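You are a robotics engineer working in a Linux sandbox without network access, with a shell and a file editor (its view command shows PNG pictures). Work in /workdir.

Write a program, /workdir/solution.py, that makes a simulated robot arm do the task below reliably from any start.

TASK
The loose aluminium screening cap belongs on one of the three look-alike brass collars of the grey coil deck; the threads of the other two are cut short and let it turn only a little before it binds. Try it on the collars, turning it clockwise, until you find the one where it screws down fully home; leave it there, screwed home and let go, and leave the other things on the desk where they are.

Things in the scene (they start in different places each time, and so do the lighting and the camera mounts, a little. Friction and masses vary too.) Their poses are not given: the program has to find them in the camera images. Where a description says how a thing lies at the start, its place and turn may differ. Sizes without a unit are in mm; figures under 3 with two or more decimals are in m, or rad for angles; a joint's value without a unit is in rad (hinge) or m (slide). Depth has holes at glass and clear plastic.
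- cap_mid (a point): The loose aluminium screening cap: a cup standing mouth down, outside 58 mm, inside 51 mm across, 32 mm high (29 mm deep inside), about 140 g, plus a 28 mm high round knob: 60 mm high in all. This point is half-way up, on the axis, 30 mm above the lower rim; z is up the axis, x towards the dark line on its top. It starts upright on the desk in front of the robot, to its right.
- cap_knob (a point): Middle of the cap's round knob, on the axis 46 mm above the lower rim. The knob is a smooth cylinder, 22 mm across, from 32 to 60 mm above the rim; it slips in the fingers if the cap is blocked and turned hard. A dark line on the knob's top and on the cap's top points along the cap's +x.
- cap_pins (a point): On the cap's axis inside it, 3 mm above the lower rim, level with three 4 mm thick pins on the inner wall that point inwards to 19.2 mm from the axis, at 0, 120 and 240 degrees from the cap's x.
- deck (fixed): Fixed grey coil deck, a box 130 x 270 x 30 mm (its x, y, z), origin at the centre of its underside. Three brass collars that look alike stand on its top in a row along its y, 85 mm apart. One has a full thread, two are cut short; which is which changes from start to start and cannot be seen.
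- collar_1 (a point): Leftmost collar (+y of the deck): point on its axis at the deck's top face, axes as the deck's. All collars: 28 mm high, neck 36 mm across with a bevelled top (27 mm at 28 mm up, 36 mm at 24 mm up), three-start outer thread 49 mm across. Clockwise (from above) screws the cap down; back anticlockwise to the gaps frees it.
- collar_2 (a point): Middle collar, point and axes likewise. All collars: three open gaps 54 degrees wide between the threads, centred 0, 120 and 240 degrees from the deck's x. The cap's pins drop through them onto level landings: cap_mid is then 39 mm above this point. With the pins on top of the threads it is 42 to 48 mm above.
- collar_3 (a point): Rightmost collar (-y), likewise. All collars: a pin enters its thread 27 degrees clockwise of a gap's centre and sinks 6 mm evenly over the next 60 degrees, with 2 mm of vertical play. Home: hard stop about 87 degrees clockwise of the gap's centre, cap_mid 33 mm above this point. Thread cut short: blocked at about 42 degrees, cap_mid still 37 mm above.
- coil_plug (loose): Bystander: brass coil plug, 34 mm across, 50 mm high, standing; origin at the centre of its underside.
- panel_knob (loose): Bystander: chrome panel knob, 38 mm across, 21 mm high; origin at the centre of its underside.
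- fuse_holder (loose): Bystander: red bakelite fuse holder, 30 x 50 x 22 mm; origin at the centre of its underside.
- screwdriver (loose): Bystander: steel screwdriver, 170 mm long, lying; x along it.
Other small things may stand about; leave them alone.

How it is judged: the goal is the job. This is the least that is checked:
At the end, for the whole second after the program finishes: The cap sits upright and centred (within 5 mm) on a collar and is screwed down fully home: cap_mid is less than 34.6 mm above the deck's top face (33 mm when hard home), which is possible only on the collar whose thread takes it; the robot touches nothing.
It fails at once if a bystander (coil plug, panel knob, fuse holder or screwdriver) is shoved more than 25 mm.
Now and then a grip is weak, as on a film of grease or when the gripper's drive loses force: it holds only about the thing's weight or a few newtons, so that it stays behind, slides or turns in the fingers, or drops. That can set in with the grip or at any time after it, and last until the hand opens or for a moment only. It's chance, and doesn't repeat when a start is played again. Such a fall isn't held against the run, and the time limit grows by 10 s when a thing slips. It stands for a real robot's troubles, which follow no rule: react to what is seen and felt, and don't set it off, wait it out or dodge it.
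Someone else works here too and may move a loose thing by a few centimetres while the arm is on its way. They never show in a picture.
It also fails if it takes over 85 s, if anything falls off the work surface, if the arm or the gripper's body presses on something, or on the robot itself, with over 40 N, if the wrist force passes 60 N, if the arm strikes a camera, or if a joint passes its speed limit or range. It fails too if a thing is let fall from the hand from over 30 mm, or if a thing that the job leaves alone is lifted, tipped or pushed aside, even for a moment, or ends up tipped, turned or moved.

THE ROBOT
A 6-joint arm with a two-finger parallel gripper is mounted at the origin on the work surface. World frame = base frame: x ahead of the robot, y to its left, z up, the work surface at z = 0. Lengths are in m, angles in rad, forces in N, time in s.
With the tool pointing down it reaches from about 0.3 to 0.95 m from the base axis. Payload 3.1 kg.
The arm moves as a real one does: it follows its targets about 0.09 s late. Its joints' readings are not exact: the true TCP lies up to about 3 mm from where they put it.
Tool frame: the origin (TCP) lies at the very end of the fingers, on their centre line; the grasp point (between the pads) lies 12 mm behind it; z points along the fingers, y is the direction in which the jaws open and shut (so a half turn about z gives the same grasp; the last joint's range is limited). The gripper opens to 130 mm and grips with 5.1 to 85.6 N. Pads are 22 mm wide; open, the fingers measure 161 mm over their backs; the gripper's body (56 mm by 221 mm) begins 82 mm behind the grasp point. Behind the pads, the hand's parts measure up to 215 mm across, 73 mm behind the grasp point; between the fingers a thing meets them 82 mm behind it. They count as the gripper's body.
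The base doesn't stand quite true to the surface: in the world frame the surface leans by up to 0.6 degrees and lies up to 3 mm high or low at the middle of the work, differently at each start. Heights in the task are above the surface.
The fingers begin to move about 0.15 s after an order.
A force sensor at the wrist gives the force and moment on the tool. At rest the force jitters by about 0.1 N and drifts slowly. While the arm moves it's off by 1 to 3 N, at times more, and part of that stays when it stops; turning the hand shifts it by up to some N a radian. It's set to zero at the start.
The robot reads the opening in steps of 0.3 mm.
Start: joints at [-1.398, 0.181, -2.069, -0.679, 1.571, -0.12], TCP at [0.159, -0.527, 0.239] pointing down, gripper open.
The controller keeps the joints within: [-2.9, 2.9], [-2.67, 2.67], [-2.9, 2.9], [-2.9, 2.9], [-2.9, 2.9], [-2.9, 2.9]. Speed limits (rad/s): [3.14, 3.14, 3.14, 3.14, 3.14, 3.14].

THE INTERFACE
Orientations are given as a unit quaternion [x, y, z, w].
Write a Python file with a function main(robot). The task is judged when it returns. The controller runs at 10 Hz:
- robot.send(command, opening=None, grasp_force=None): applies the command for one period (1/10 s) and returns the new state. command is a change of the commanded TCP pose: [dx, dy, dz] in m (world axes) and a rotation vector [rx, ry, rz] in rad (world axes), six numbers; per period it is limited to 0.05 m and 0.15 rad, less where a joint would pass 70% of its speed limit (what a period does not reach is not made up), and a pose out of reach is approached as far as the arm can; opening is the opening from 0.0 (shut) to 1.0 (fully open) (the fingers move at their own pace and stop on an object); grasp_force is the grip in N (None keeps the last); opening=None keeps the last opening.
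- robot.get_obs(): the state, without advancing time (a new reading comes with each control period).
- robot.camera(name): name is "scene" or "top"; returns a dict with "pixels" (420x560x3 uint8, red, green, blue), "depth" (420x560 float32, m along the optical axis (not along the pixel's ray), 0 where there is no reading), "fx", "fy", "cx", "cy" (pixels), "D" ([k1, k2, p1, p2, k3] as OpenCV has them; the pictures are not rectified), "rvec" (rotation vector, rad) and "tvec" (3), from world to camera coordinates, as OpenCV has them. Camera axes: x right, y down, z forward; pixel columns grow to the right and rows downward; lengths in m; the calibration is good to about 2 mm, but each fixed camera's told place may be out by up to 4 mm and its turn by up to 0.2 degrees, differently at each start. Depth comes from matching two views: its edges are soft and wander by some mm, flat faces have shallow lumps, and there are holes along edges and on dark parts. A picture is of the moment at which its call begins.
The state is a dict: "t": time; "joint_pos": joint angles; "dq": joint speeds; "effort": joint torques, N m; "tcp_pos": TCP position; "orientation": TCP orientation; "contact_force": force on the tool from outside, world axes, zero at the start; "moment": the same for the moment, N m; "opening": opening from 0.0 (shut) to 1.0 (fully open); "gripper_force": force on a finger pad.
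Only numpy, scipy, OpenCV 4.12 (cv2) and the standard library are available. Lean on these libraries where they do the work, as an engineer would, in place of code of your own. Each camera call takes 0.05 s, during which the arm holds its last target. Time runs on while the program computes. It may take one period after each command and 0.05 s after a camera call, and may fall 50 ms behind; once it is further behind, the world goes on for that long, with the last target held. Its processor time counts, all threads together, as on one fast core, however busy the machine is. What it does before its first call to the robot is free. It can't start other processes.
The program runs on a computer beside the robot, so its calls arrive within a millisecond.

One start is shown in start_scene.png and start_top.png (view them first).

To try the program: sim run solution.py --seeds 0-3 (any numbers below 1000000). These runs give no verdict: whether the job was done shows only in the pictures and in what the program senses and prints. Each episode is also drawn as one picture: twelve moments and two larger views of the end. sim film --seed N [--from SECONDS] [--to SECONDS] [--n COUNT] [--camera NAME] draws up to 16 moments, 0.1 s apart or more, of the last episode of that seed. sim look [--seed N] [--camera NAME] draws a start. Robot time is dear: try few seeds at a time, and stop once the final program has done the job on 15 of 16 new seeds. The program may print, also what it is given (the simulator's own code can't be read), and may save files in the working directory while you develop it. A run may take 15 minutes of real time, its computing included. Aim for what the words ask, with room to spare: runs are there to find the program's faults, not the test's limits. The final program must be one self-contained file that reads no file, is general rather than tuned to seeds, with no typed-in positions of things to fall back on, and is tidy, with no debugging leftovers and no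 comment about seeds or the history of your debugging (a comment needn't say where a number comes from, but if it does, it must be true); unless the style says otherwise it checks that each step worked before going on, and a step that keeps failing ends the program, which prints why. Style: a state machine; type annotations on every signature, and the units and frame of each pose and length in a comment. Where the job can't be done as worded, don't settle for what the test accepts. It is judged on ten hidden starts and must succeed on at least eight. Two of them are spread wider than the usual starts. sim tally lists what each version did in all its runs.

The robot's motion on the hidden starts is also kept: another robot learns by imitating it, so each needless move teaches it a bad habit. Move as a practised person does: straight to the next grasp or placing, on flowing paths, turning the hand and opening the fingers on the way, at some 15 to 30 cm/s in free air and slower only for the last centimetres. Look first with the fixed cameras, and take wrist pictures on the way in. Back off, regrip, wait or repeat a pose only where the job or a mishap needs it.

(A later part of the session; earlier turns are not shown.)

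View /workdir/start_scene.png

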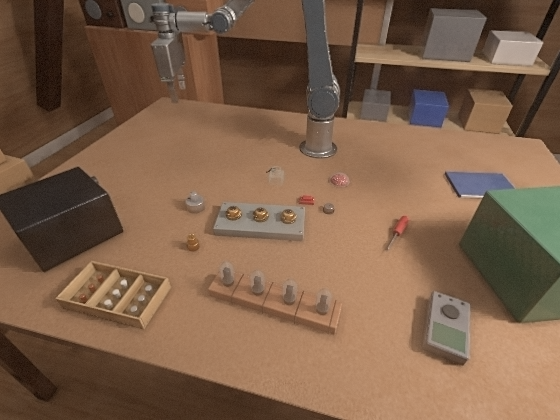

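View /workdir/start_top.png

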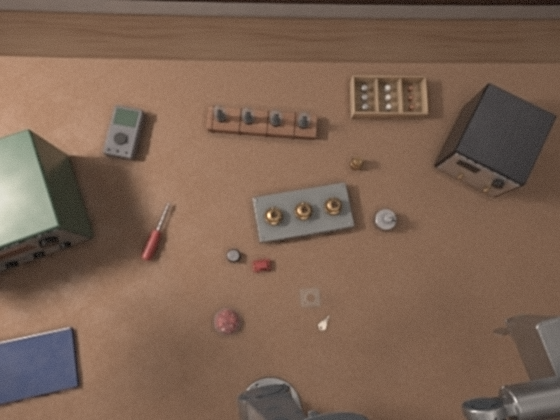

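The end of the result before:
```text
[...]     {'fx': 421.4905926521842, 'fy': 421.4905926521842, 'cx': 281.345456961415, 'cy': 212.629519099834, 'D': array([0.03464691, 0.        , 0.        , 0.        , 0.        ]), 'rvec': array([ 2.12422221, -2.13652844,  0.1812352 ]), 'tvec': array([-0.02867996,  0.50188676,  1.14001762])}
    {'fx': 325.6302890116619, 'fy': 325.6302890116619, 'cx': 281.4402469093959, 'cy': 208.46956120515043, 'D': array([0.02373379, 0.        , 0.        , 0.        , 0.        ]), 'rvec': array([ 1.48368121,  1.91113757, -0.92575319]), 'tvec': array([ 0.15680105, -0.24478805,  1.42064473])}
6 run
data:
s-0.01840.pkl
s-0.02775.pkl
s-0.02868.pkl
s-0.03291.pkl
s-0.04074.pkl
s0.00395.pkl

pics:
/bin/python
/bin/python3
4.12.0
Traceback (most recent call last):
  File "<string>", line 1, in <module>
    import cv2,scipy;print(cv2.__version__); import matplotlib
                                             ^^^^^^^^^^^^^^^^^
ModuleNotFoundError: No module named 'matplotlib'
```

```bash
cd /workdir/data; mv s-0.02775.pkl 0.pkl; mv s-0.04074.pkl 1.pkl; mv s0.00395.pkl 2.pkl; mv s-0.03291.pkl 3.pkl; mv s-0.01840.pkl 4.pkl; mv s-0.02868.pkl 5.pkl; cd ..
cat > v.py <<'E'
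import pickle,cv2,numpy as np
D=[pickle.load(open(f'data/{i}.pkl','rb')) for i in range(6)]
cv2.imwrite('a.png',np.vstack([np.hstack([d['top'][0]['pixels'] for d in D[i:i+3]]) for i in (0,3)])[...,::-1])
def cloud(c):
    K=np.array([[c['fx'],0,c['cx']],[0,c['fy'],c['cy']],[0,0,1]])
    u,v=np.meshgrid(np.arange(560),np.arange(420))
    r=cv2.undistortPoints(np.stack([u,v],-1).reshape(-1,1,2).astype(np.float32),K,c['D']).reshape(420,560,2)
    P=np.dstack([r,np.ones((420,560))])*c['depth'][...,None]
    R=cv2.Rodrigues(c['rvec'])[0]
    print(-R.T@c['tvec'])
    return (P-c['tvec'])@R
rows=[]
for k,(x0,y0) in (('top',(230,150)),('scene',(160,160))):
    c=D[0][k][0]
    W=cloud(c); z=W[...,2]
    h=cv2.applyColorMap(np.clip((z+.01)/.08*255,0,255).astype(np.uint8),cv2.COLORMAP_TURBO); h[c['depth']==0]=0
    f=lambda a:cv2.resize(a[y0:y0+110,x0:x0+190],None,fx=5,fy=5,interpolation=cv2.INTER_NEAREST)
    rows.append(np.hstack([f(c['pixels'][...,::-1]),f(h)]))
    c2=D[0][k][1]; m=(c['depth']>0)&(c2['depth']>0)
    print(np.std(c['pixels'].astype(float)-c2['pixels']),np.median(np.abs(c['depth']-c2['depth'])[m]))
cv2.imwrite('b.png',np.vstack(rows))
E
python v.py
```

View /workdir/a.png

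View /workdir/b.png

```text
[ 0.29439302 -0.02971435  1.19740692]
3.635542524225889 0.0026015043
[1.26012376 0.13585457 0.6857966 ]
2.8524593993188594 0.0024427772
```

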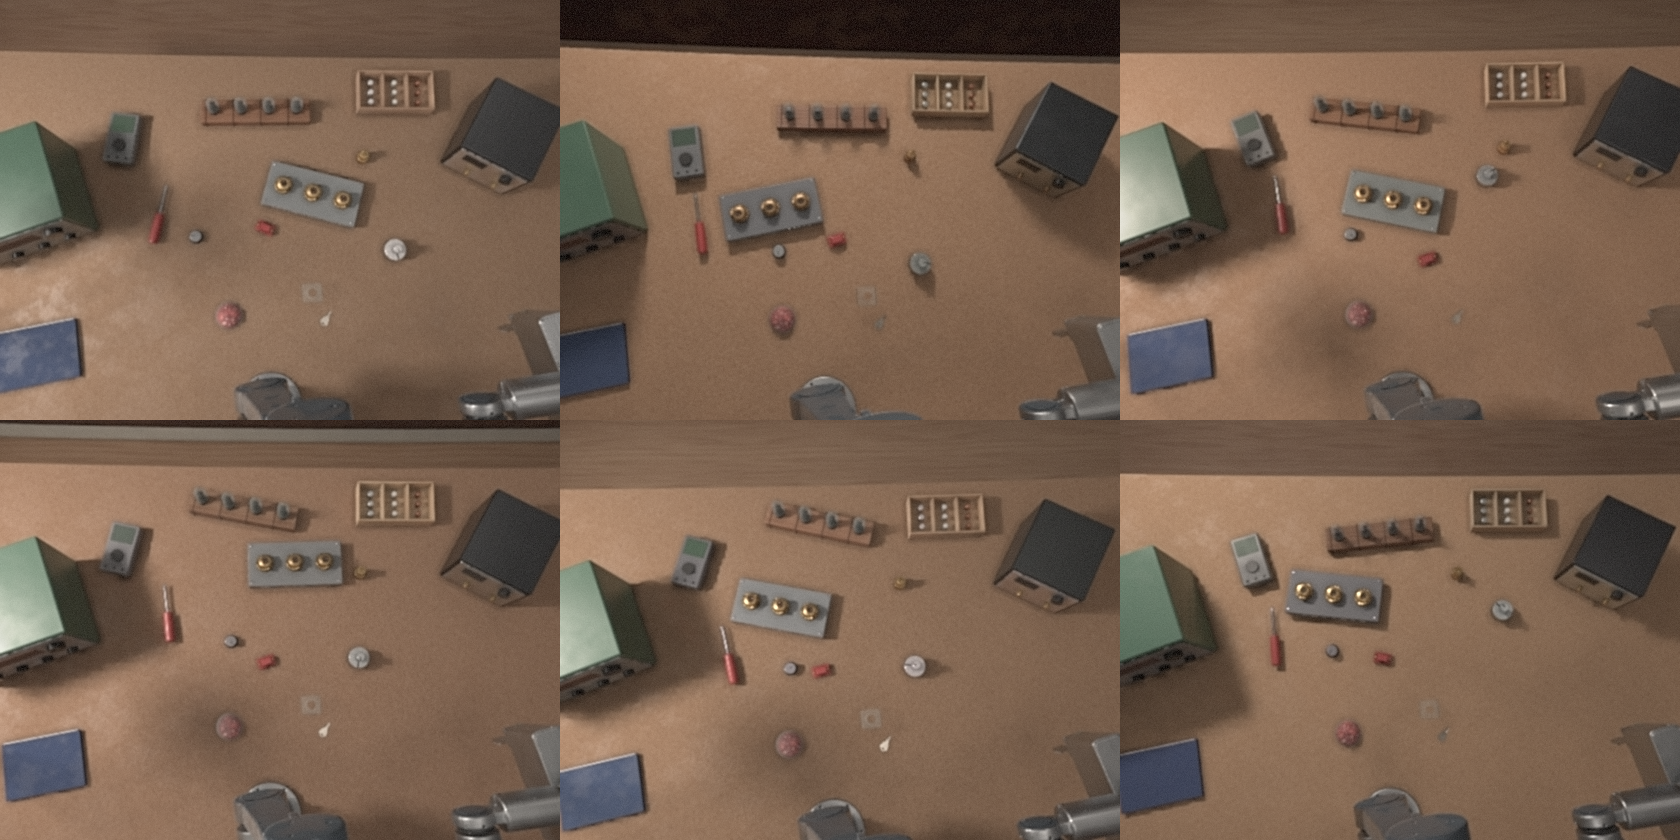

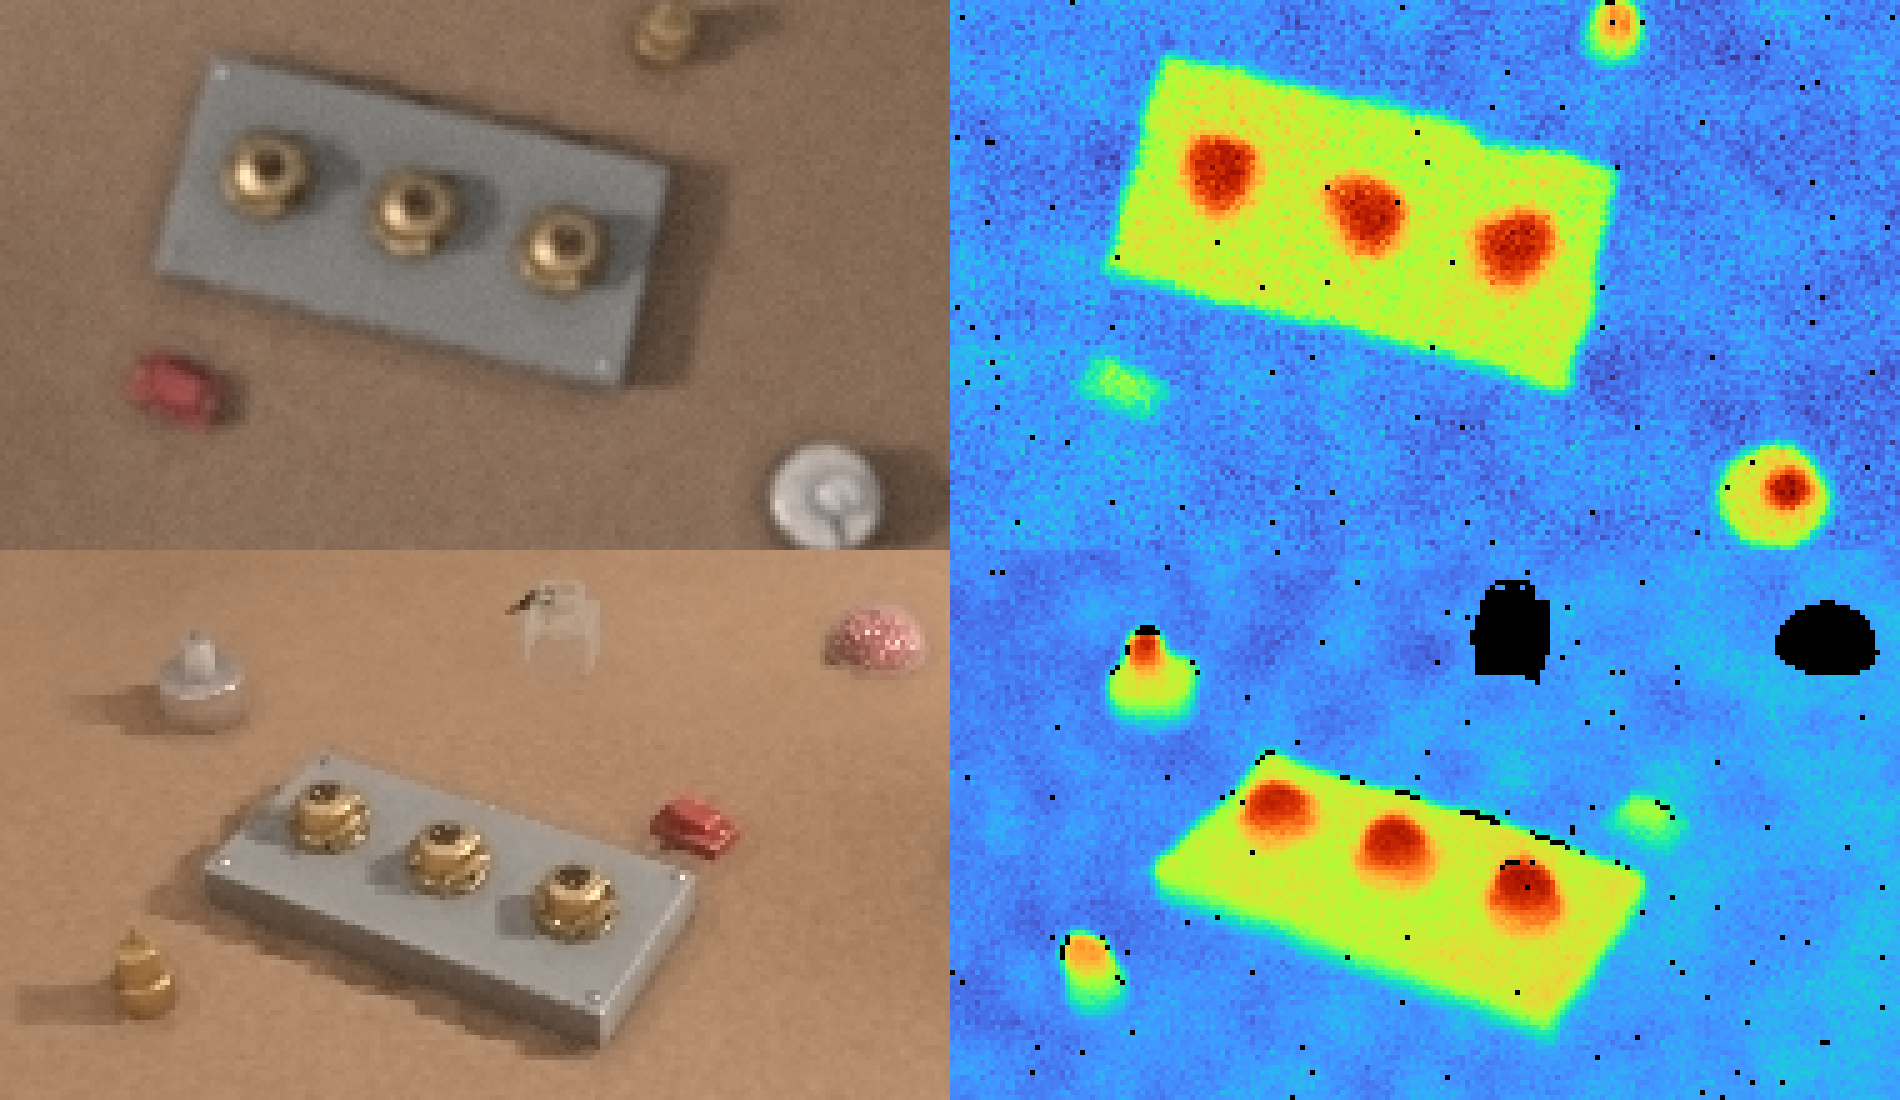

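```bash
cd /workdir; cat > percep.py <<'E'
from __future__ import annotations

from dataclasses import dataclass
from enum import Enum, auto
from typing import Any, Callable

import cv2
import numpy as np
from scipy import ndimage, optimize
from scipy.spatial.transform import Rotation

cv2.setNumThreads(1)
Array = np.ndarray
DEG = np.pi / 180

# Cap: lengths in m, heights above its lower rim.
CAP_RADIUS = 0.029
CAP_SHOULDER = 0.032
CAP_HEIGHT = 0.060
KNOB_RADIUS = 0.011
# Deck: lengths in m, deck frame.
DECK_SIZE = np.array([0.130, 0.270, 0.030])
COLLAR_PITCH = 0.085
COLLAR_HEIGHT = 0.028


def wrap(angle: float, period: float = 2 * np.pi) -> float:
    """The angle (rad) folded into half a period either side of zero."""
    return (angle + period / 2) % period - period / 2


def rot2(angle: float) -> Array:
    """Matrix that turns an xy vector anticlockwise by the angle (rad)."""
    return np.array([[np.cos(angle), -np.sin(angle)], [np.sin(angle), np.cos(angle)]])


def circle(radius: float, count: int) -> Array:
    """Evenly spaced xy points (m) round the origin, the first on +x."""
    angles = np.linspace(0, 2 * np.pi, count, endpoint=False)
    return radius * np.c_[np.cos(angles), np.sin(angles)]


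class Camera:
    """A fixed camera and its latest picture.

    Points are in the desk frame: world x and y, and height above the desk as this camera sees it (m).
    """

    def __init__(self, robot: Any, name: str) -> None:
        self.robot, self.name = robot, name
        shot = robot.camera(name)
        self.matrix = np.array([[shot["fx"], 0, shot["cx"]], [0, shot["fy"], shot["cy"]], [0, 0, 1]])
        self.lens, self.rvec, self.tvec = (np.asarray(shot[key], float) for key in ("D", "rvec", "tvec"))
        turn = cv2.Rodrigues(self.rvec)[0]
        self.origin = (-turn.T @ self.tvec).astype(np.float32)  # m, world
        rows, cols = shot["depth"].shape
        grid = np.dstack(np.meshgrid(np.arange(cols), np.arange(rows))).astype(np.float32)
        flat = cv2.undistortPoints(grid.reshape(-1, 1, 2), self.matrix, self.lens).reshape(rows, cols, 2)
        self.rays = cv2.transform(flat, turn.T)  # world axes, per m of depth
        self.plane = self.fit_desk(shot["depth"])
        self.store(shot)

    def fit_desk(self, depth: Array) -> Array:
        """The desk's plane z = a x + b y + c (m, world) as [a, b, c]."""
        x, y, z = (self.origin + self.rays[::3, ::3] * depth[::3, ::3, None]).reshape(-1, 3).T
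        terms = np.c_[x, y, np.ones_like(x)].astype(float)
        plane = np.zeros(3)
        for band in (0.020, 0.008, 0.006):  # m off the plane
            keep = (np.abs(z - terms @ plane) < band) & (np.hypot(x, y) < 0.9) & (x > 0.15)
            plane = np.linalg.lstsq(terms[keep], z[keep], rcond=None)[0]
        return plane

    def store(self, shot: dict[str, Any]) -> None:
        """Keep a picture as colours and desk-frame points; holes in the depth get a height of -1 m."""
        self.pixels = shot["pixels"].astype(np.float32)
        self.points = self.origin + self.rays * shot["depth"][..., None]
        a, b, c = self.plane.astype(np.float32)
        self.points[..., 2] -= a * self.points[..., 0] + b * self.points[..., 1] + c
        self.points[shot["depth"] <= 0, 2] = -1.0

    def snap(self) -> None:
        """Take a new picture."""
        self.store(self.robot.camera(self.name))

    def project(self, points: Array) -> Array:
        """Pixel positions of desk-frame points (m)."""
        world = np.array(points, float).reshape(-1, 3)
        world[:, 2] += world[:, :2] @ self.plane[:2] + self.plane[2]
        uv = cv2.projectPoints(world, self.rvec, self.tvec, self.matrix, self.lens)[0]
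        return uv.reshape(*points.shape[:-1], 2)

    def colours(self, uv: Array) -> Array:
        """Interpolated colours on a 2-D grid of pixel positions."""
        return cv2.remap(self.pixels, uv.astype(np.float32), None, cv2.INTER_CUBIC,
                         borderMode=cv2.BORDER_REPLICATE)

    def blobs(self, low: float, high: float) -> list[Array]:
        """Desk-frame points (m) of each connected patch between two heights (m) above the desk."""
        height = self.points[..., 2]
        mask = ((height > low) & (height < high)).astype(np.uint8)
        _, labels, stats, _ = cv2.connectedComponentsWithStats(mask, connectivity=4)
        return [self.points[y:y + h, x:x + w][labels[y:y + h, x:x + w] == index]
                for index, (x, y, w, h, area) in enumerate(stats) if index and area >= 10]

    def fit_outline(self, corners: Callable[[Array], Array], guess: Array) -> Array:
        """Refine the pose of a grey convex body by laying its outline on the edges of hue.

        corners(pose) gives the body's vertices (m, desk frame). Hue is used since shadows hardly change it.
        """
        pose = np.array(guess, float)
        for reach in (3.0, 2.0):  # pixels searched either side of the outline
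            uv = self.project(corners(pose))
            first = cv2.convexHull(uv.astype(np.float32), returnPoints=False).ravel()
            second = np.roll(first, -1)
            counts = np.ceil(np.linalg.norm(uv[second] - uv[first], axis=1) / 2).astype(int)
            share = np.concatenate([(np.arange(n) + 0.5) / n for n in counts])[:, None]
            first, second = np.repeat(first, counts), np.repeat(second, counts)
            along = uv[second] - uv[first]
            spots = uv[first] + share * along
            outward = along[:, ::-1] * [1, -1] / np.linalg.norm(along, axis=1, keepdims=True)
            outward *= np.sign(np.sum(outward * (spots - uv.mean(0)), axis=1, keepdims=True))
            offsets = np.arange(-reach - 1, reach + 1.01, 0.25)
            rgb = self.colours(spots[:, None] + offsets[:, None] * outward[:, None])
            hue = rgb / (rgb.sum(2, keepdims=True) + 1)
            hue = hue @ np.median(hue[:, -1] - hue[:, 0], axis=0)
            slope = ndimage.gaussian_filter1d(hue, 3, axis=1, order=1, mode="nearest")[:, 4:-4]
            edges = spots + offsets[4:-4][slope.argmax(1), None] * outward
            weight = np.clip(slope.max(1) / (np.median(slope.max(1)) + 1e-12), 0, 1)

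            def misfit(trial: Array) -> Array:
                at = self.project(corners(trial))
                return weight * np.sum((at[first] + share * (at[second] - at[first]) - edges) * outward, axis=1)

            pose = optimize.least_squares(misfit, pose, loss="soft_l1", f_scale=0.3, max_nfev=12).x
        return pose


def deck_corners(pose: Array) -> Array:
    """Corners (m, desk frame) of the deck at [x, y, yaw] (m, rad, world)."""
    xy = np.array([[1, 1], [1, -1], [-1, -1], [-1, 1]]) * DECK_SIZE[:2] / 2 @ rot2(pose[2]).T + pose[:2]
    return np.c_[np.tile(xy, (2, 1)), np.repeat([0, DECK_SIZE[2]], 4)]


def collar_centres(pose: Array) -> Array:
    """The collars' xy (m, world), from right to left, for the deck at [x, y, yaw] (m, rad, world)."""
    return pose[:2] + np.outer([-1, 0, 1], rot2(pose[2]) @ [0, COLLAR_PITCH])


def find_deck(camera: Camera) -> Array | None:
    """The deck's [x, y, yaw] (m, rad, world), its +y to the robot's left, or None if it is not seen."""
    cell = 0.005  # m
    for blob in camera.blobs(0.020, 0.070):
        if len(blob) < 1000 or np.ptp(blob[:, :2], axis=0).max() > 0.8:
            continue
        # Opening the footprint removes smaller things that merge with the deck in the picture.
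        corner = blob[:, :2].min(0) - 4 * cell
        cells = np.round((blob[:, :2] - corner) / cell).astype(int)
        mask = np.zeros(cells.max(0) + 5, np.uint8)
        mask[tuple(cells.T)] = 1
        mask = ndimage.binary_fill_holes(cv2.morphologyEx(mask, cv2.MORPH_CLOSE, np.ones((3, 3))))
        mask = cv2.morphologyEx(mask.astype(np.uint8), cv2.MORPH_OPEN,
                                cv2.getStructuringElement(cv2.MORPH_ELLIPSE, (19, 19)))
        if not mask.any():
            continue
        centre, size, angle = cv2.minAreaRect(np.argwhere(mask).astype(np.float32))
        if np.abs(np.sort(size) * cell - DECK_SIZE[:2]).max() > 0.025:
            continue
        yaw = wrap((angle + (90 if size[0] > size[1] else 0)) * DEG, np.pi)
        pose = np.r_[corner + np.array(centre) * cell, yaw]
        tall = blob[blob[:, 2] > 0.045, :2]
        if all(np.sum(np.linalg.norm(tall - xy, axis=1) < 0.025) > 20 for xy in collar_centres(pose)):
            return camera.fit_outline(deck_corners, camera.fit_outline(deck_corners, pose))
    return None


def fit_cap(camera: Camera, guess: Array, rim: float) -> Array:
    """Refined xy (m, world) of an upright cap whose rim is at the given height (m) above the desk."""
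    ring = np.tile(circle(CAP_RADIUS, 36), (2, 1))
    heights = np.repeat([rim, rim + CAP_SHOULDER], 36)
    return camera.fit_outline(lambda xy: np.c_[ring + xy, heights], guess)


def cap_misfit(points: Array, base: Array) -> Array:
    """Distances (m) of points from the surface of an upright cap with its rim's centre at base (m, desk frame)."""
    radial = np.linalg.norm(points[:, :2] - base[:2], axis=1)
    up = points[:, 2] - base[2]
    return np.minimum(np.maximum(radial - CAP_RADIUS, up - CAP_SHOULDER),
                      np.maximum(radial - KNOB_RADIUS, up - CAP_HEIGHT))


def find_cap(camera: Camera) -> Array | None:
    """Centre of the upright cap's rim (m, desk frame), or None if nothing of its shape is seen."""
    raised = camera.points[(camera.points[..., 2] > 0.012) & (camera.points[..., 2] < 0.14)]
    best, best_score = None, 0.0
    for blob in camera.blobs(0.045, 0.14):
        centre = np.median(blob[:, :2], axis=0)
        if np.std(blob[:, :2], axis=0).max() > 0.010 or not 0.25 < np.linalg.norm(centre) < 1.0:
            continue
        near = raised[np.abs(raised[:, 0] - centre[0]) < 0.04]
        near = near[np.linalg.norm(near[:, :2] - centre, axis=1) < 0.034]
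        fit = optimize.least_squares(lambda xy: cap_misfit(near, np.r_[xy, 0]), centre.astype(float), loss="soft_l1", f_scale=0.002, max_nfev=10)
        base = np.r_[fit.x, 0]
        ring = np.c_[circle(0.021, 24) + base[:2], np.full(24, base[2] + CAP_SHOULDER)]
        cols, rows = np.round(camera.project(ring)).astype(int).T
        seen = camera.points[np.clip(rows,0,419), np.clip(cols,0,559), 2]
        score = np.mean(np.abs(seen - ring[:, 2]) < 0.007) * np.mean(np.abs(fit.fun) < 0.005)
        print('   cand',camera.name,base.round(4),round(score,2))
        if score > best_score:
            best, best_score = base, score
    return best


def read_mark(camera: Camera, base: Array) -> float | None:
    """World yaw (rad) of the dark line on the cap whose rim is at base (m, desk frame); None if unclear."""
    count = 120
    rings = np.array([circle(radius, count) for radius in np.linspace(0.016, 0.025, 6)]) + base[:2]
    grey = camera.colours(camera.project(np.dstack([rings, np.full(rings.shape[:2], base[2] + CAP_SHOULDER)]))).mean(2)
    light = ndimage.grey_closing(grey, size=(1, 13), mode="wrap")
    dark = np.median(1 - grey / (light + 1e-6), axis=0)
    dark = ndimage.gaussian_filter1d(dark, 1.5, mode="wrap")
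    peak = int(dark.argmax())
    rival = np.roll(dark, -peak)[10:-10].max()
    print('   mark',camera.name,peak*3,dark[peak].round(3),rival.round(3))
    return 2 * np.pi * peak / count if dark[peak] > max(0.03, 1.3 * rival) else None
E
cat > t.py <<'E'
import pickle,time,glob
from percep import *
class R:
    def __init__(s,d): s.d=d; s.i={'top':-1,'scene':-1}
    def camera(s,n): s.i[n]+=1; return s.d[n][s.i[n]%len(s.d[n])]
ims=[]
for i in range(6):
    r=R(pickle.load(open(f'data/{i}.pkl','rb'))); col=[]
    t=time.process_time()
    T,S=Camera(r,'top'),Camera(r,'scene'); t1=time.process_time()
    d=find_deck(T); d2=S.fit_outline(deck_corners,S.fit_outline(deck_corners,d)); t2=time.process_time()
    print(i,T.plane.round(4),S.plane.round(4),'deck',d.round(4),((d2-d)*1000).round(1))
    cs=[]
    for c in(T,S):
        b=find_cap(c); f=fit_cap(c,b[:2],0); m=read_mark(c,np.r_[f,0]); cs.append(f); print('   refine',((f-b[:2])*1000).round(1))
        uv=c.project(np.array([[*f,.03]]))[0]; o=np.round(uv-20).astype(int)
        im=cv2.resize(c.pixels[o[1]:o[1]+40,o[0]:o[0]+40,::-1],None,fx=8,fy=8,interpolation=cv2.INTER_CUBIC).clip(0,255).astype(np.uint8)
        P=[np.c_[circle(rr,24)+f,np.full(24,h)] for rr,h in((.029,0),(.029,.032),(.011,.06))]
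        if m is not None:P.append(np.array([[*(f+rot2(m)@[q,0]),.032] for q in(.033,.036,.039)]))
        for p in c.project(np.vstack(P)): cv2.circle(im,tuple(np.round((p-o+.5)*8-.5).astype(int).tolist()),1,(0,255,0),-1)
        col.append(im)
    print('   cap diff',((cs[1]-cs[0])*1000).round(1),'time',t1-t,t2-t1,time.process_time()-t2)
    ims.append(np.vstack(col))
cv2.imwrite('a.png',np.hstack(ims))
E
python t.py
```

View /workdir/a.png

```text
0 [-0.0022  0.0053  0.0062] [-0.0001  0.0086  0.0067] deck [ 0.5677 -0.1087 -0.2437] [-2.3 -0.6 23.4]
   cand top [ 0.4122 -0.3366  0.    ] 0.95
   mark top 189 0.264 0.034
   refine [-1.5 -1.7]
   cand scene [ 0.4119 -0.3349  0.    ] 0.73
   mark scene 159 0.032 0.032
   refine [-9.  -5.9]
   cap diff [-7.8 -2.4] time 0.057159811999999977 0.024143460000000005 0.018138137
1 [-0.0084  0.0028  0.0041] [-0.0056  0.0005 -0.0005] deck [0.5245 0.1631 0.2228] [-1.2 -4.2  3.6]
   cand top [ 0.6808 -0.7118  0.    ] 0.0
   cand top [ 0.3802 -0.2482  0.    ] 0.92
   mark top 270 0.209 0.056
   refine [-1.3 -3.3]
   cand scene [ 0.3826 -0.2554  0.    ] 0.8
   mark scene 297 0.152 0.057
   refine [-11.2  -3.1]
   cap diff [-7.6 -7.1] time 0.055598702000000166 0.023818479000000004 0.02033995799999988
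2 [0.0014 0.0076 0.002 ] [ 0.0006  0.0095 -0.0001] deck [ 0.5393  0.0272 -0.2047] [-13.2   2.6   1. ]
   cand top [ 0.6114 -0.2363  0.    ] 0.91
   cand top [0.5543 0.1105 0.    ] 0.28
   cand top [0.5356 0.0227 0.    ] 0.41
   mark top 309 0.179 0.06
   refine [-0.8  0.1]
   cand scene [ 0.6031 -0.235   0.    ] 0.87
   mark scene 333 0.335 0.121
   refine [-6.5 -3.4]
   cap diff [-14.1  -2.1] time 0.040592445000000144 0.025153619999999988 0.021704627999999948
3 [ 0.0082 -0.0004 -0.0057] [ 0.0112  0.0023 -0.0067] deck [ 0.6961 -0.06    0.0513] [-7.9  2.9 -4.9]
   cand top [ 0.6952 -0.1458  0.    ] 0.29
   cand top [ 0.4234 -0.2429  0.    ] 0.95
   mark top 165 0.264 0.039
   refine [-0.  -1.9]
   cand scene [ 0.4241 -0.239   0.    ] 0.81
   mark scene 144 0.042 0.041
   refine [-9.7 -6.1]
   cap diff [-9.  -0.4] time 0.03751144399999995 0.025136499999999895 0.022671828000000005
4 [-0.0068 -0.0009  0.0011] [-0.0084 -0.0022  0.01  ] deck [ 0.6112  0.1405 -0.212 ] [-6.3  0.9  5.2]
   cand top [ 0.6154 -0.6858  0.    ] 0.0
   cand top [0.6079 0.1374 0.    ] 0.41
   cand top [ 0.4328 -0.2365  0.    ] 0.95
   mark top 81 0.257 0.04
   refine [-2.1  0.6]
   cand scene [ 0.4259 -0.2375  0.    ] 0.63
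   mark scene 288 0.087 0.049
   refine [-8.3 -3.5]
   cap diff [-13.1  -5.1] time 0.036966203999999836 0.022450309000000113 0.02329602899999994
5 [-0.0003  0.0087 -0.0032] [-0.0004  0.0071  0.0014] deck [ 0.6167  0.1633 -0.1074] [-5.9 -1.2  1.3]
   cand top [0.6244 0.2452 0.    ] 0.27
   cand top [0.6052 0.0778 0.    ] 0.27
   cand top [ 0.571  -0.3224  0.    ] 0.83
   mark top 54 0.301 0.045
   refine [ 2.4 -2.8]
   cand scene [ 0.5734 -0.322   0.    ] 0.78
   cand scene [0.6258 0.1618 0.    ] 0.45
   mark scene 213 0.188 0.088
   refine [-6.8 -7.6]
   cap diff [-6.8 -4.4] time 0.036237843999999964 0.02477775900000001 0.024353730000000073
```

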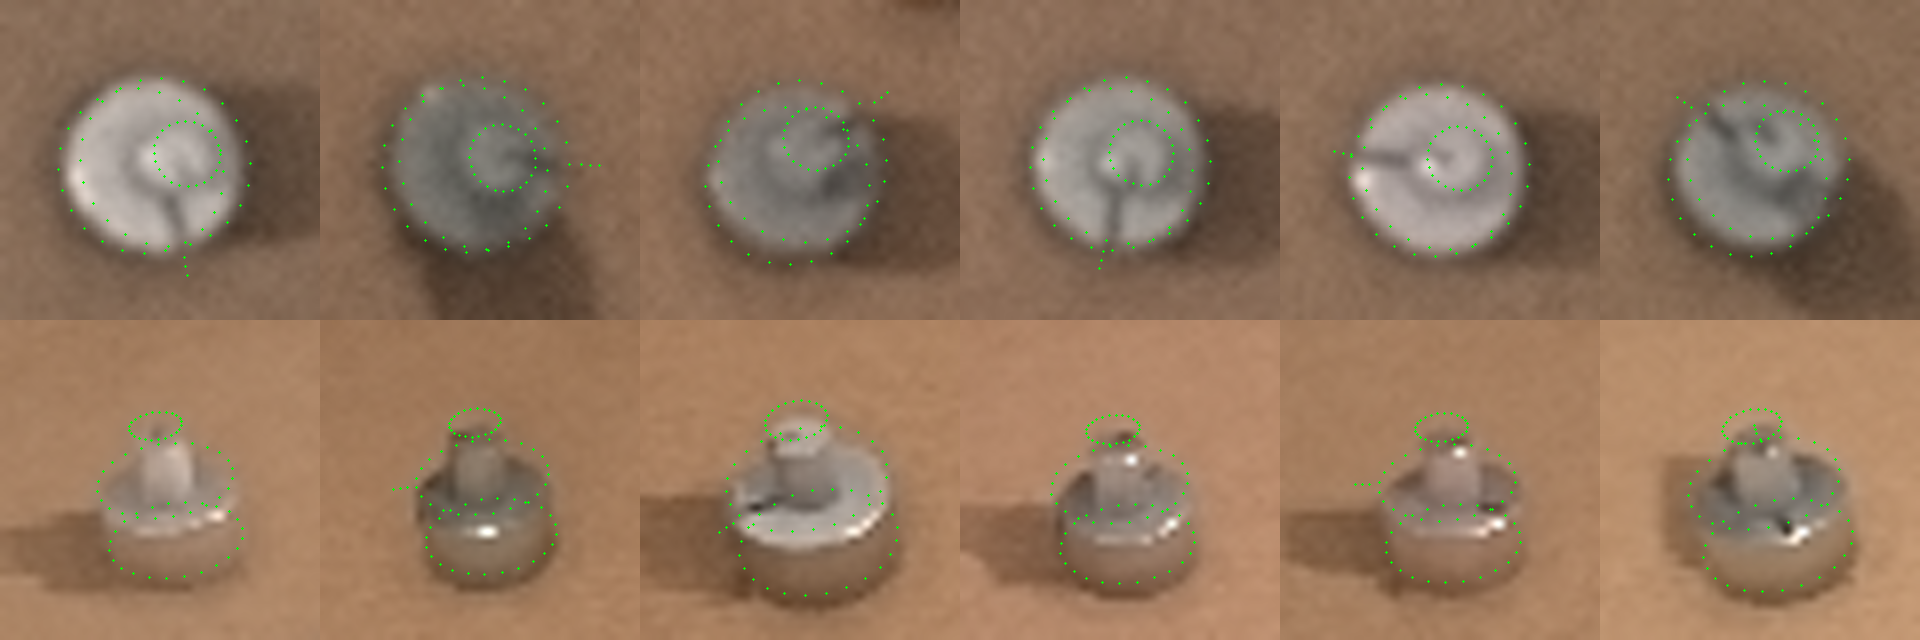

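```bash
cd /workdir; python - <<'E'
s=open('percep.py').read()
s=s.replace("np.c_[np.tile(xy, (2, 1)), np.repeat([0, DECK_SIZE[2]], 4)]","np.c_[xy, np.full(4, DECK_SIZE[2])]")
s=s.replace("np.tile(circle(CAP_RADIUS, 36), (2, 1))","circle(CAP_RADIUS, 36)").replace("np.repeat([rim, rim + CAP_SHOULDER], 36)","np.full(36, rim + CAP_SHOULDER)")
open('percep.py','w').write(s)
E
python t.py
```

View /workdir/a.png

```text
0 [-0.0022  0.0053  0.0062] [-0.0001  0.0086  0.0067] deck [ 0.5652 -0.1082 -0.2398] [ 6.9  7.1 -1.8]
   cand top [ 0.4122 -0.3366  0.    ] 0.95
   mark top 201 0.263 0.031
   refine [-2.7  2.3]
   cand scene [ 0.4119 -0.3349  0.    ] 0.73
   mark scene 165 0.071 0.058
   refine [3.4 1.9]
   cap diff [5.9 1.4] time 0.04949325900000001 0.02382558899999998 0.018051315999999984
1 [-0.0084  0.0028  0.0041] [-0.0056  0.0005 -0.0005] deck [0.522  0.1625 0.2234] [ 11.4  -1.2 -18.1]
   cand top [ 0.6808 -0.7118  0.    ] 0.0
   cand top [ 0.3802 -0.2482  0.    ] 0.92
   mark top 273 0.183 0.067
   refine [-2.2  0.1]
   cand scene [ 0.3826 -0.2554  0.    ] 0.8
   mark scene 252 0.174 0.05
   refine [7.8 5.2]
   cap diff [12.3 -2.2] time 0.05443460099999997 0.02216943799999993 0.01993231799999995
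2 [0.0014 0.0076 0.002 ] [ 0.0006  0.0095 -0.0001] deck [ 0.5365  0.0279 -0.2045] [-0.8  4.2 -0.5]
   cand top [ 0.6114 -0.2363  0.    ] 0.91
   cand top [0.5543 0.1105 0.    ] 0.28
   cand top [0.5356 0.0227 0.    ] 0.41
   mark top 315 0.126 0.093
   refine [-4.9  2.6]
   cand scene [ 0.6031 -0.235   0.    ] 0.87
   mark scene 303 0.307 0.135
   refine [2.2 2. ]
   cap diff [-1.2  0.8] time 0.039139435000000056 0.020813178000000043 0.022502939
3 [ 0.0082 -0.0004 -0.0057] [ 0.0112  0.0023 -0.0067] deck [ 0.6914 -0.0602  0.0413] [ 5.1  5.1 -1.8]
   cand top [ 0.6952 -0.1458  0.    ] 0.29
   cand top [ 0.4234 -0.2429  0.    ] 0.95
   mark top 171 0.263 0.055
   refine [-1.6  0.1]
   cand scene [ 0.4241 -0.239   0.    ] 0.81
   mark scene 258 0.105 0.072
   refine [5.1 2.5]
   cap diff [7.4 6.3] time 0.03998133600000009 0.024016928999999854 0.020361708000000034
4 [-0.0068 -0.0009  0.0011] [-0.0084 -0.0022  0.01  ] deck [ 0.6087  0.1396 -0.2102] [ 0.1  1.5 -2.6]
   cand top [ 0.6154 -0.6858  0.    ] 0.0
   cand top [0.6079 0.1374 0.    ] 0.41
   cand top [ 0.4328 -0.2365  0.    ] 0.95
   mark top 75 0.257 0.039
   refine [-3.4  2.4]
   cand scene [ 0.4259 -0.2375  0.    ] 0.63
   mark scene 99 0.259 0.149
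   refine [7.2 4.8]
   cap diff [3.8 1.4] time 0.036163853999999995 0.022037898 0.02150752800000011
5 [-0.0003  0.0087 -0.0032] [-0.0004  0.0071  0.0014] deck [ 0.6143  0.1621 -0.1096] [ 8.3 -1.4 24.4]
   cand top [0.6244 0.2452 0.    ] 0.27
   cand top [0.6052 0.0778 0.    ] 0.27
   cand top [ 0.571  -0.3224  0.    ] 0.83
   mark top 36 0.275 0.059
   refine [-1.4  1.5]
   cand scene [ 0.5734 -0.322   0.    ] 0.78
   cand scene [0.6258 0.1618 0.    ] 0.45
   mark scene 48 0.278 0.245
   refine [5.9 0.2]
   cap diff [ 9.7 -0.8] time 0.035666803000000025 0.022599958999999892 0.02293017900000005
```

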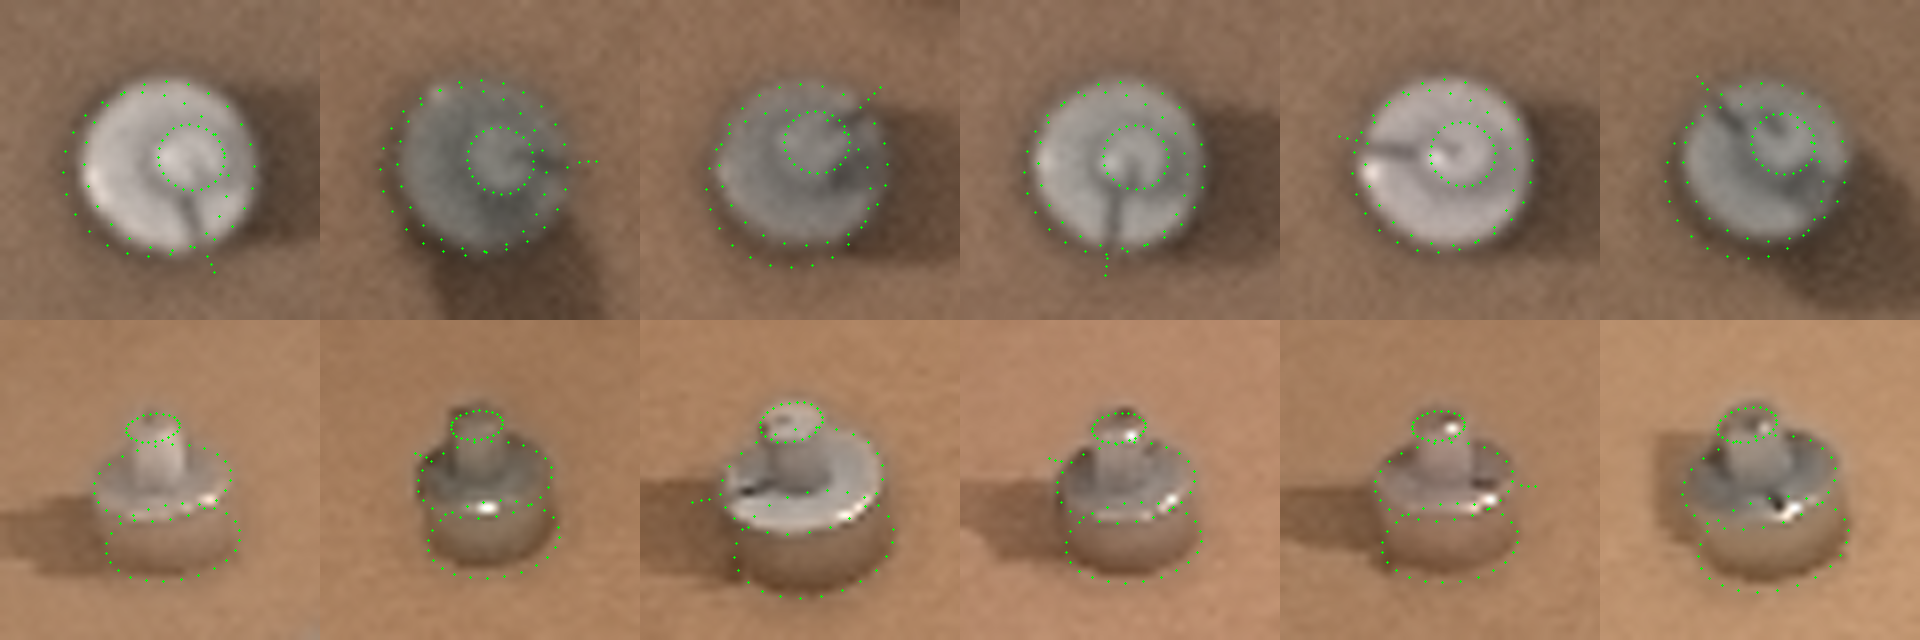

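```bash
cd /workdir; python - <<'E'
s=open('percep.py').read()
s=s.replace("""            hue = rgb / (rgb.sum(2, keepdims=True) + 1)
            hue = hue @ np.median(hue[:, -1] - hue[:, 0], axis=0)
""","""            face, ground = np.median(rgb[:, 0], axis=0), np.median(rgb[:, -1], axis=0)
            hue = rgb @ (ground * (face @ ground) / (ground @ ground + 1) - face)
""")
i=s.index("def read_mark")
s=s[:i]+'''def read_mark(camera: Camera, base: Array) -> float | None:
    """World yaw (rad) of the dark line on the cap whose rim is at base (m, desk frame); None if unclear."""
    count = 120
    radii = np.r_[np.linspace(0.003, 0.009, 4), np.linspace(0.014, 0.026, 7)]  # m: knob's top, then cap's top
    heights = np.where(radii < KNOB_RADIUS, CAP_HEIGHT, CAP_SHOULDER)
    spokes = circle(1.0, count)[:, None]
    line = spokes * radii[:, None]

    def brightness(aside: float) -> Array:
        xy = base[:2] + line + aside * spokes @ rot2(np.pi / 2)
        return camera.colours(camera.project(np.dstack([xy, np.tile(base[2] + heights, (count, 1))]))).mean(2)

    dark = 1 - brightness(0.0) / (np.minimum(brightness(-0.005), brightness(0.005)) + 1)
    lean = (camera.origin[:2] - base[:2]) / (camera.origin[2] - base[2])
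    for rise in np.linspace(0, CAP_HEIGHT - CAP_SHOULDER, 4):
        behind_knob = np.linalg.norm(line + rise * lean, axis=2) < KNOB_RADIUS
        dark[behind_knob & (radii > KNOB_RADIUS)] = np.nan
    dark = ndimage.gaussian_filter1d(np.nanmean(np.clip(dark, -0.05, 0.3), axis=1), 1.0, mode="wrap")
    peak = int(dark.argmax())
    rival = np.roll(dark, -peak)[10:-10].max()
    print('   mark',camera.name,peak*3,dark[peak].round(3),rival.round(3))
    return 2 * np.pi * peak / count if dark[peak] > max(0.04, 1.5 * rival) else None
'''
open('percep.py','w').write(s)
E
python t.py | grep -v cand
```

View /workdir/a.png

```text
0 [-0.0022  0.0053  0.0062] [-0.0001  0.0086  0.0067] deck [ 0.5653 -0.1077 -0.2419] [ 6.1  6.1 -0.7]
   mark top 201 0.173 -0.004
   refine [-2.6  2.2]
   mark scene 216 0.147 0.011
   refine [3.  1.8]
   cap diff [5.3 1.4] time 0.12412862899999999 0.024033689000000025 0.019517438000000054
1 [-0.0084  0.0028  0.0041] [-0.0056  0.0005 -0.0005] deck [0.5235 0.1636 0.2253] [  7.1  -1.9 -14.9]
   mark top 270 0.14 0.007
   refine [-1.6 -0.4]
   mark scene 177 0.033 0.014
   refine [4.1 7.2]
   cap diff [7.9 0.3] time 0.05772147299999997 0.02239540799999995 0.02171678900000007
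2 [0.0014 0.0076 0.002 ] [ 0.0006  0.0095 -0.0001] deck [ 0.537   0.0285 -0.2041] [-2.1  3.8 -1.7]
   mark top 309 0.154 0.012
   refine [-4.   2.7]
   mark scene 306 0.191 0.007
   refine [1.4 1.7]
   cap diff [-2.9  0.3] time 0.03967443500000001 0.019936717999999853 0.023772958999999982
3 [ 0.0082 -0.0004 -0.0057] [ 0.0112  0.0023 -0.0067] deck [ 0.692  -0.0596  0.0417] [ 3.4  4.6 -1.7]
   mark top 174 0.209 0.008
   refine [-1.2  0.5]
   mark scene 192 0.174 0.011
   refine [3.8 2.5]
   cap diff [5.7 6. ] time 0.037902304000000164 0.021570788999999868 0.020767396999999965
4 [-0.0068 -0.0009  0.0011] [-0.0084 -0.0022  0.01  ] deck [ 0.6091  0.1405 -0.2091] [-1.1  0.7 -2.5]
   mark top 78 0.152 0.016
   refine [-3.1  3. ]
   mark scene 90 0.082 0.072
   refine [4.5 4.9]
   cap diff [0.7 1. ] time 0.039482565000000136 0.021154647999999998 0.02238258900000001
5 [-0.0003  0.0087 -0.0032] [-0.0004  0.0071  0.0014] deck [ 0.616   0.1633 -0.1069] [ 3.  -1.   1.2]
   mark top 39 0.2 0.003
   refine [-0.3  1.1]
   mark scene 51 0.164 0.071
   refine [5.8 0.1]
   cap diff [ 8.5 -0.6] time 0.036158263999999996 0.021124407999999928 0.02425020999999994
```

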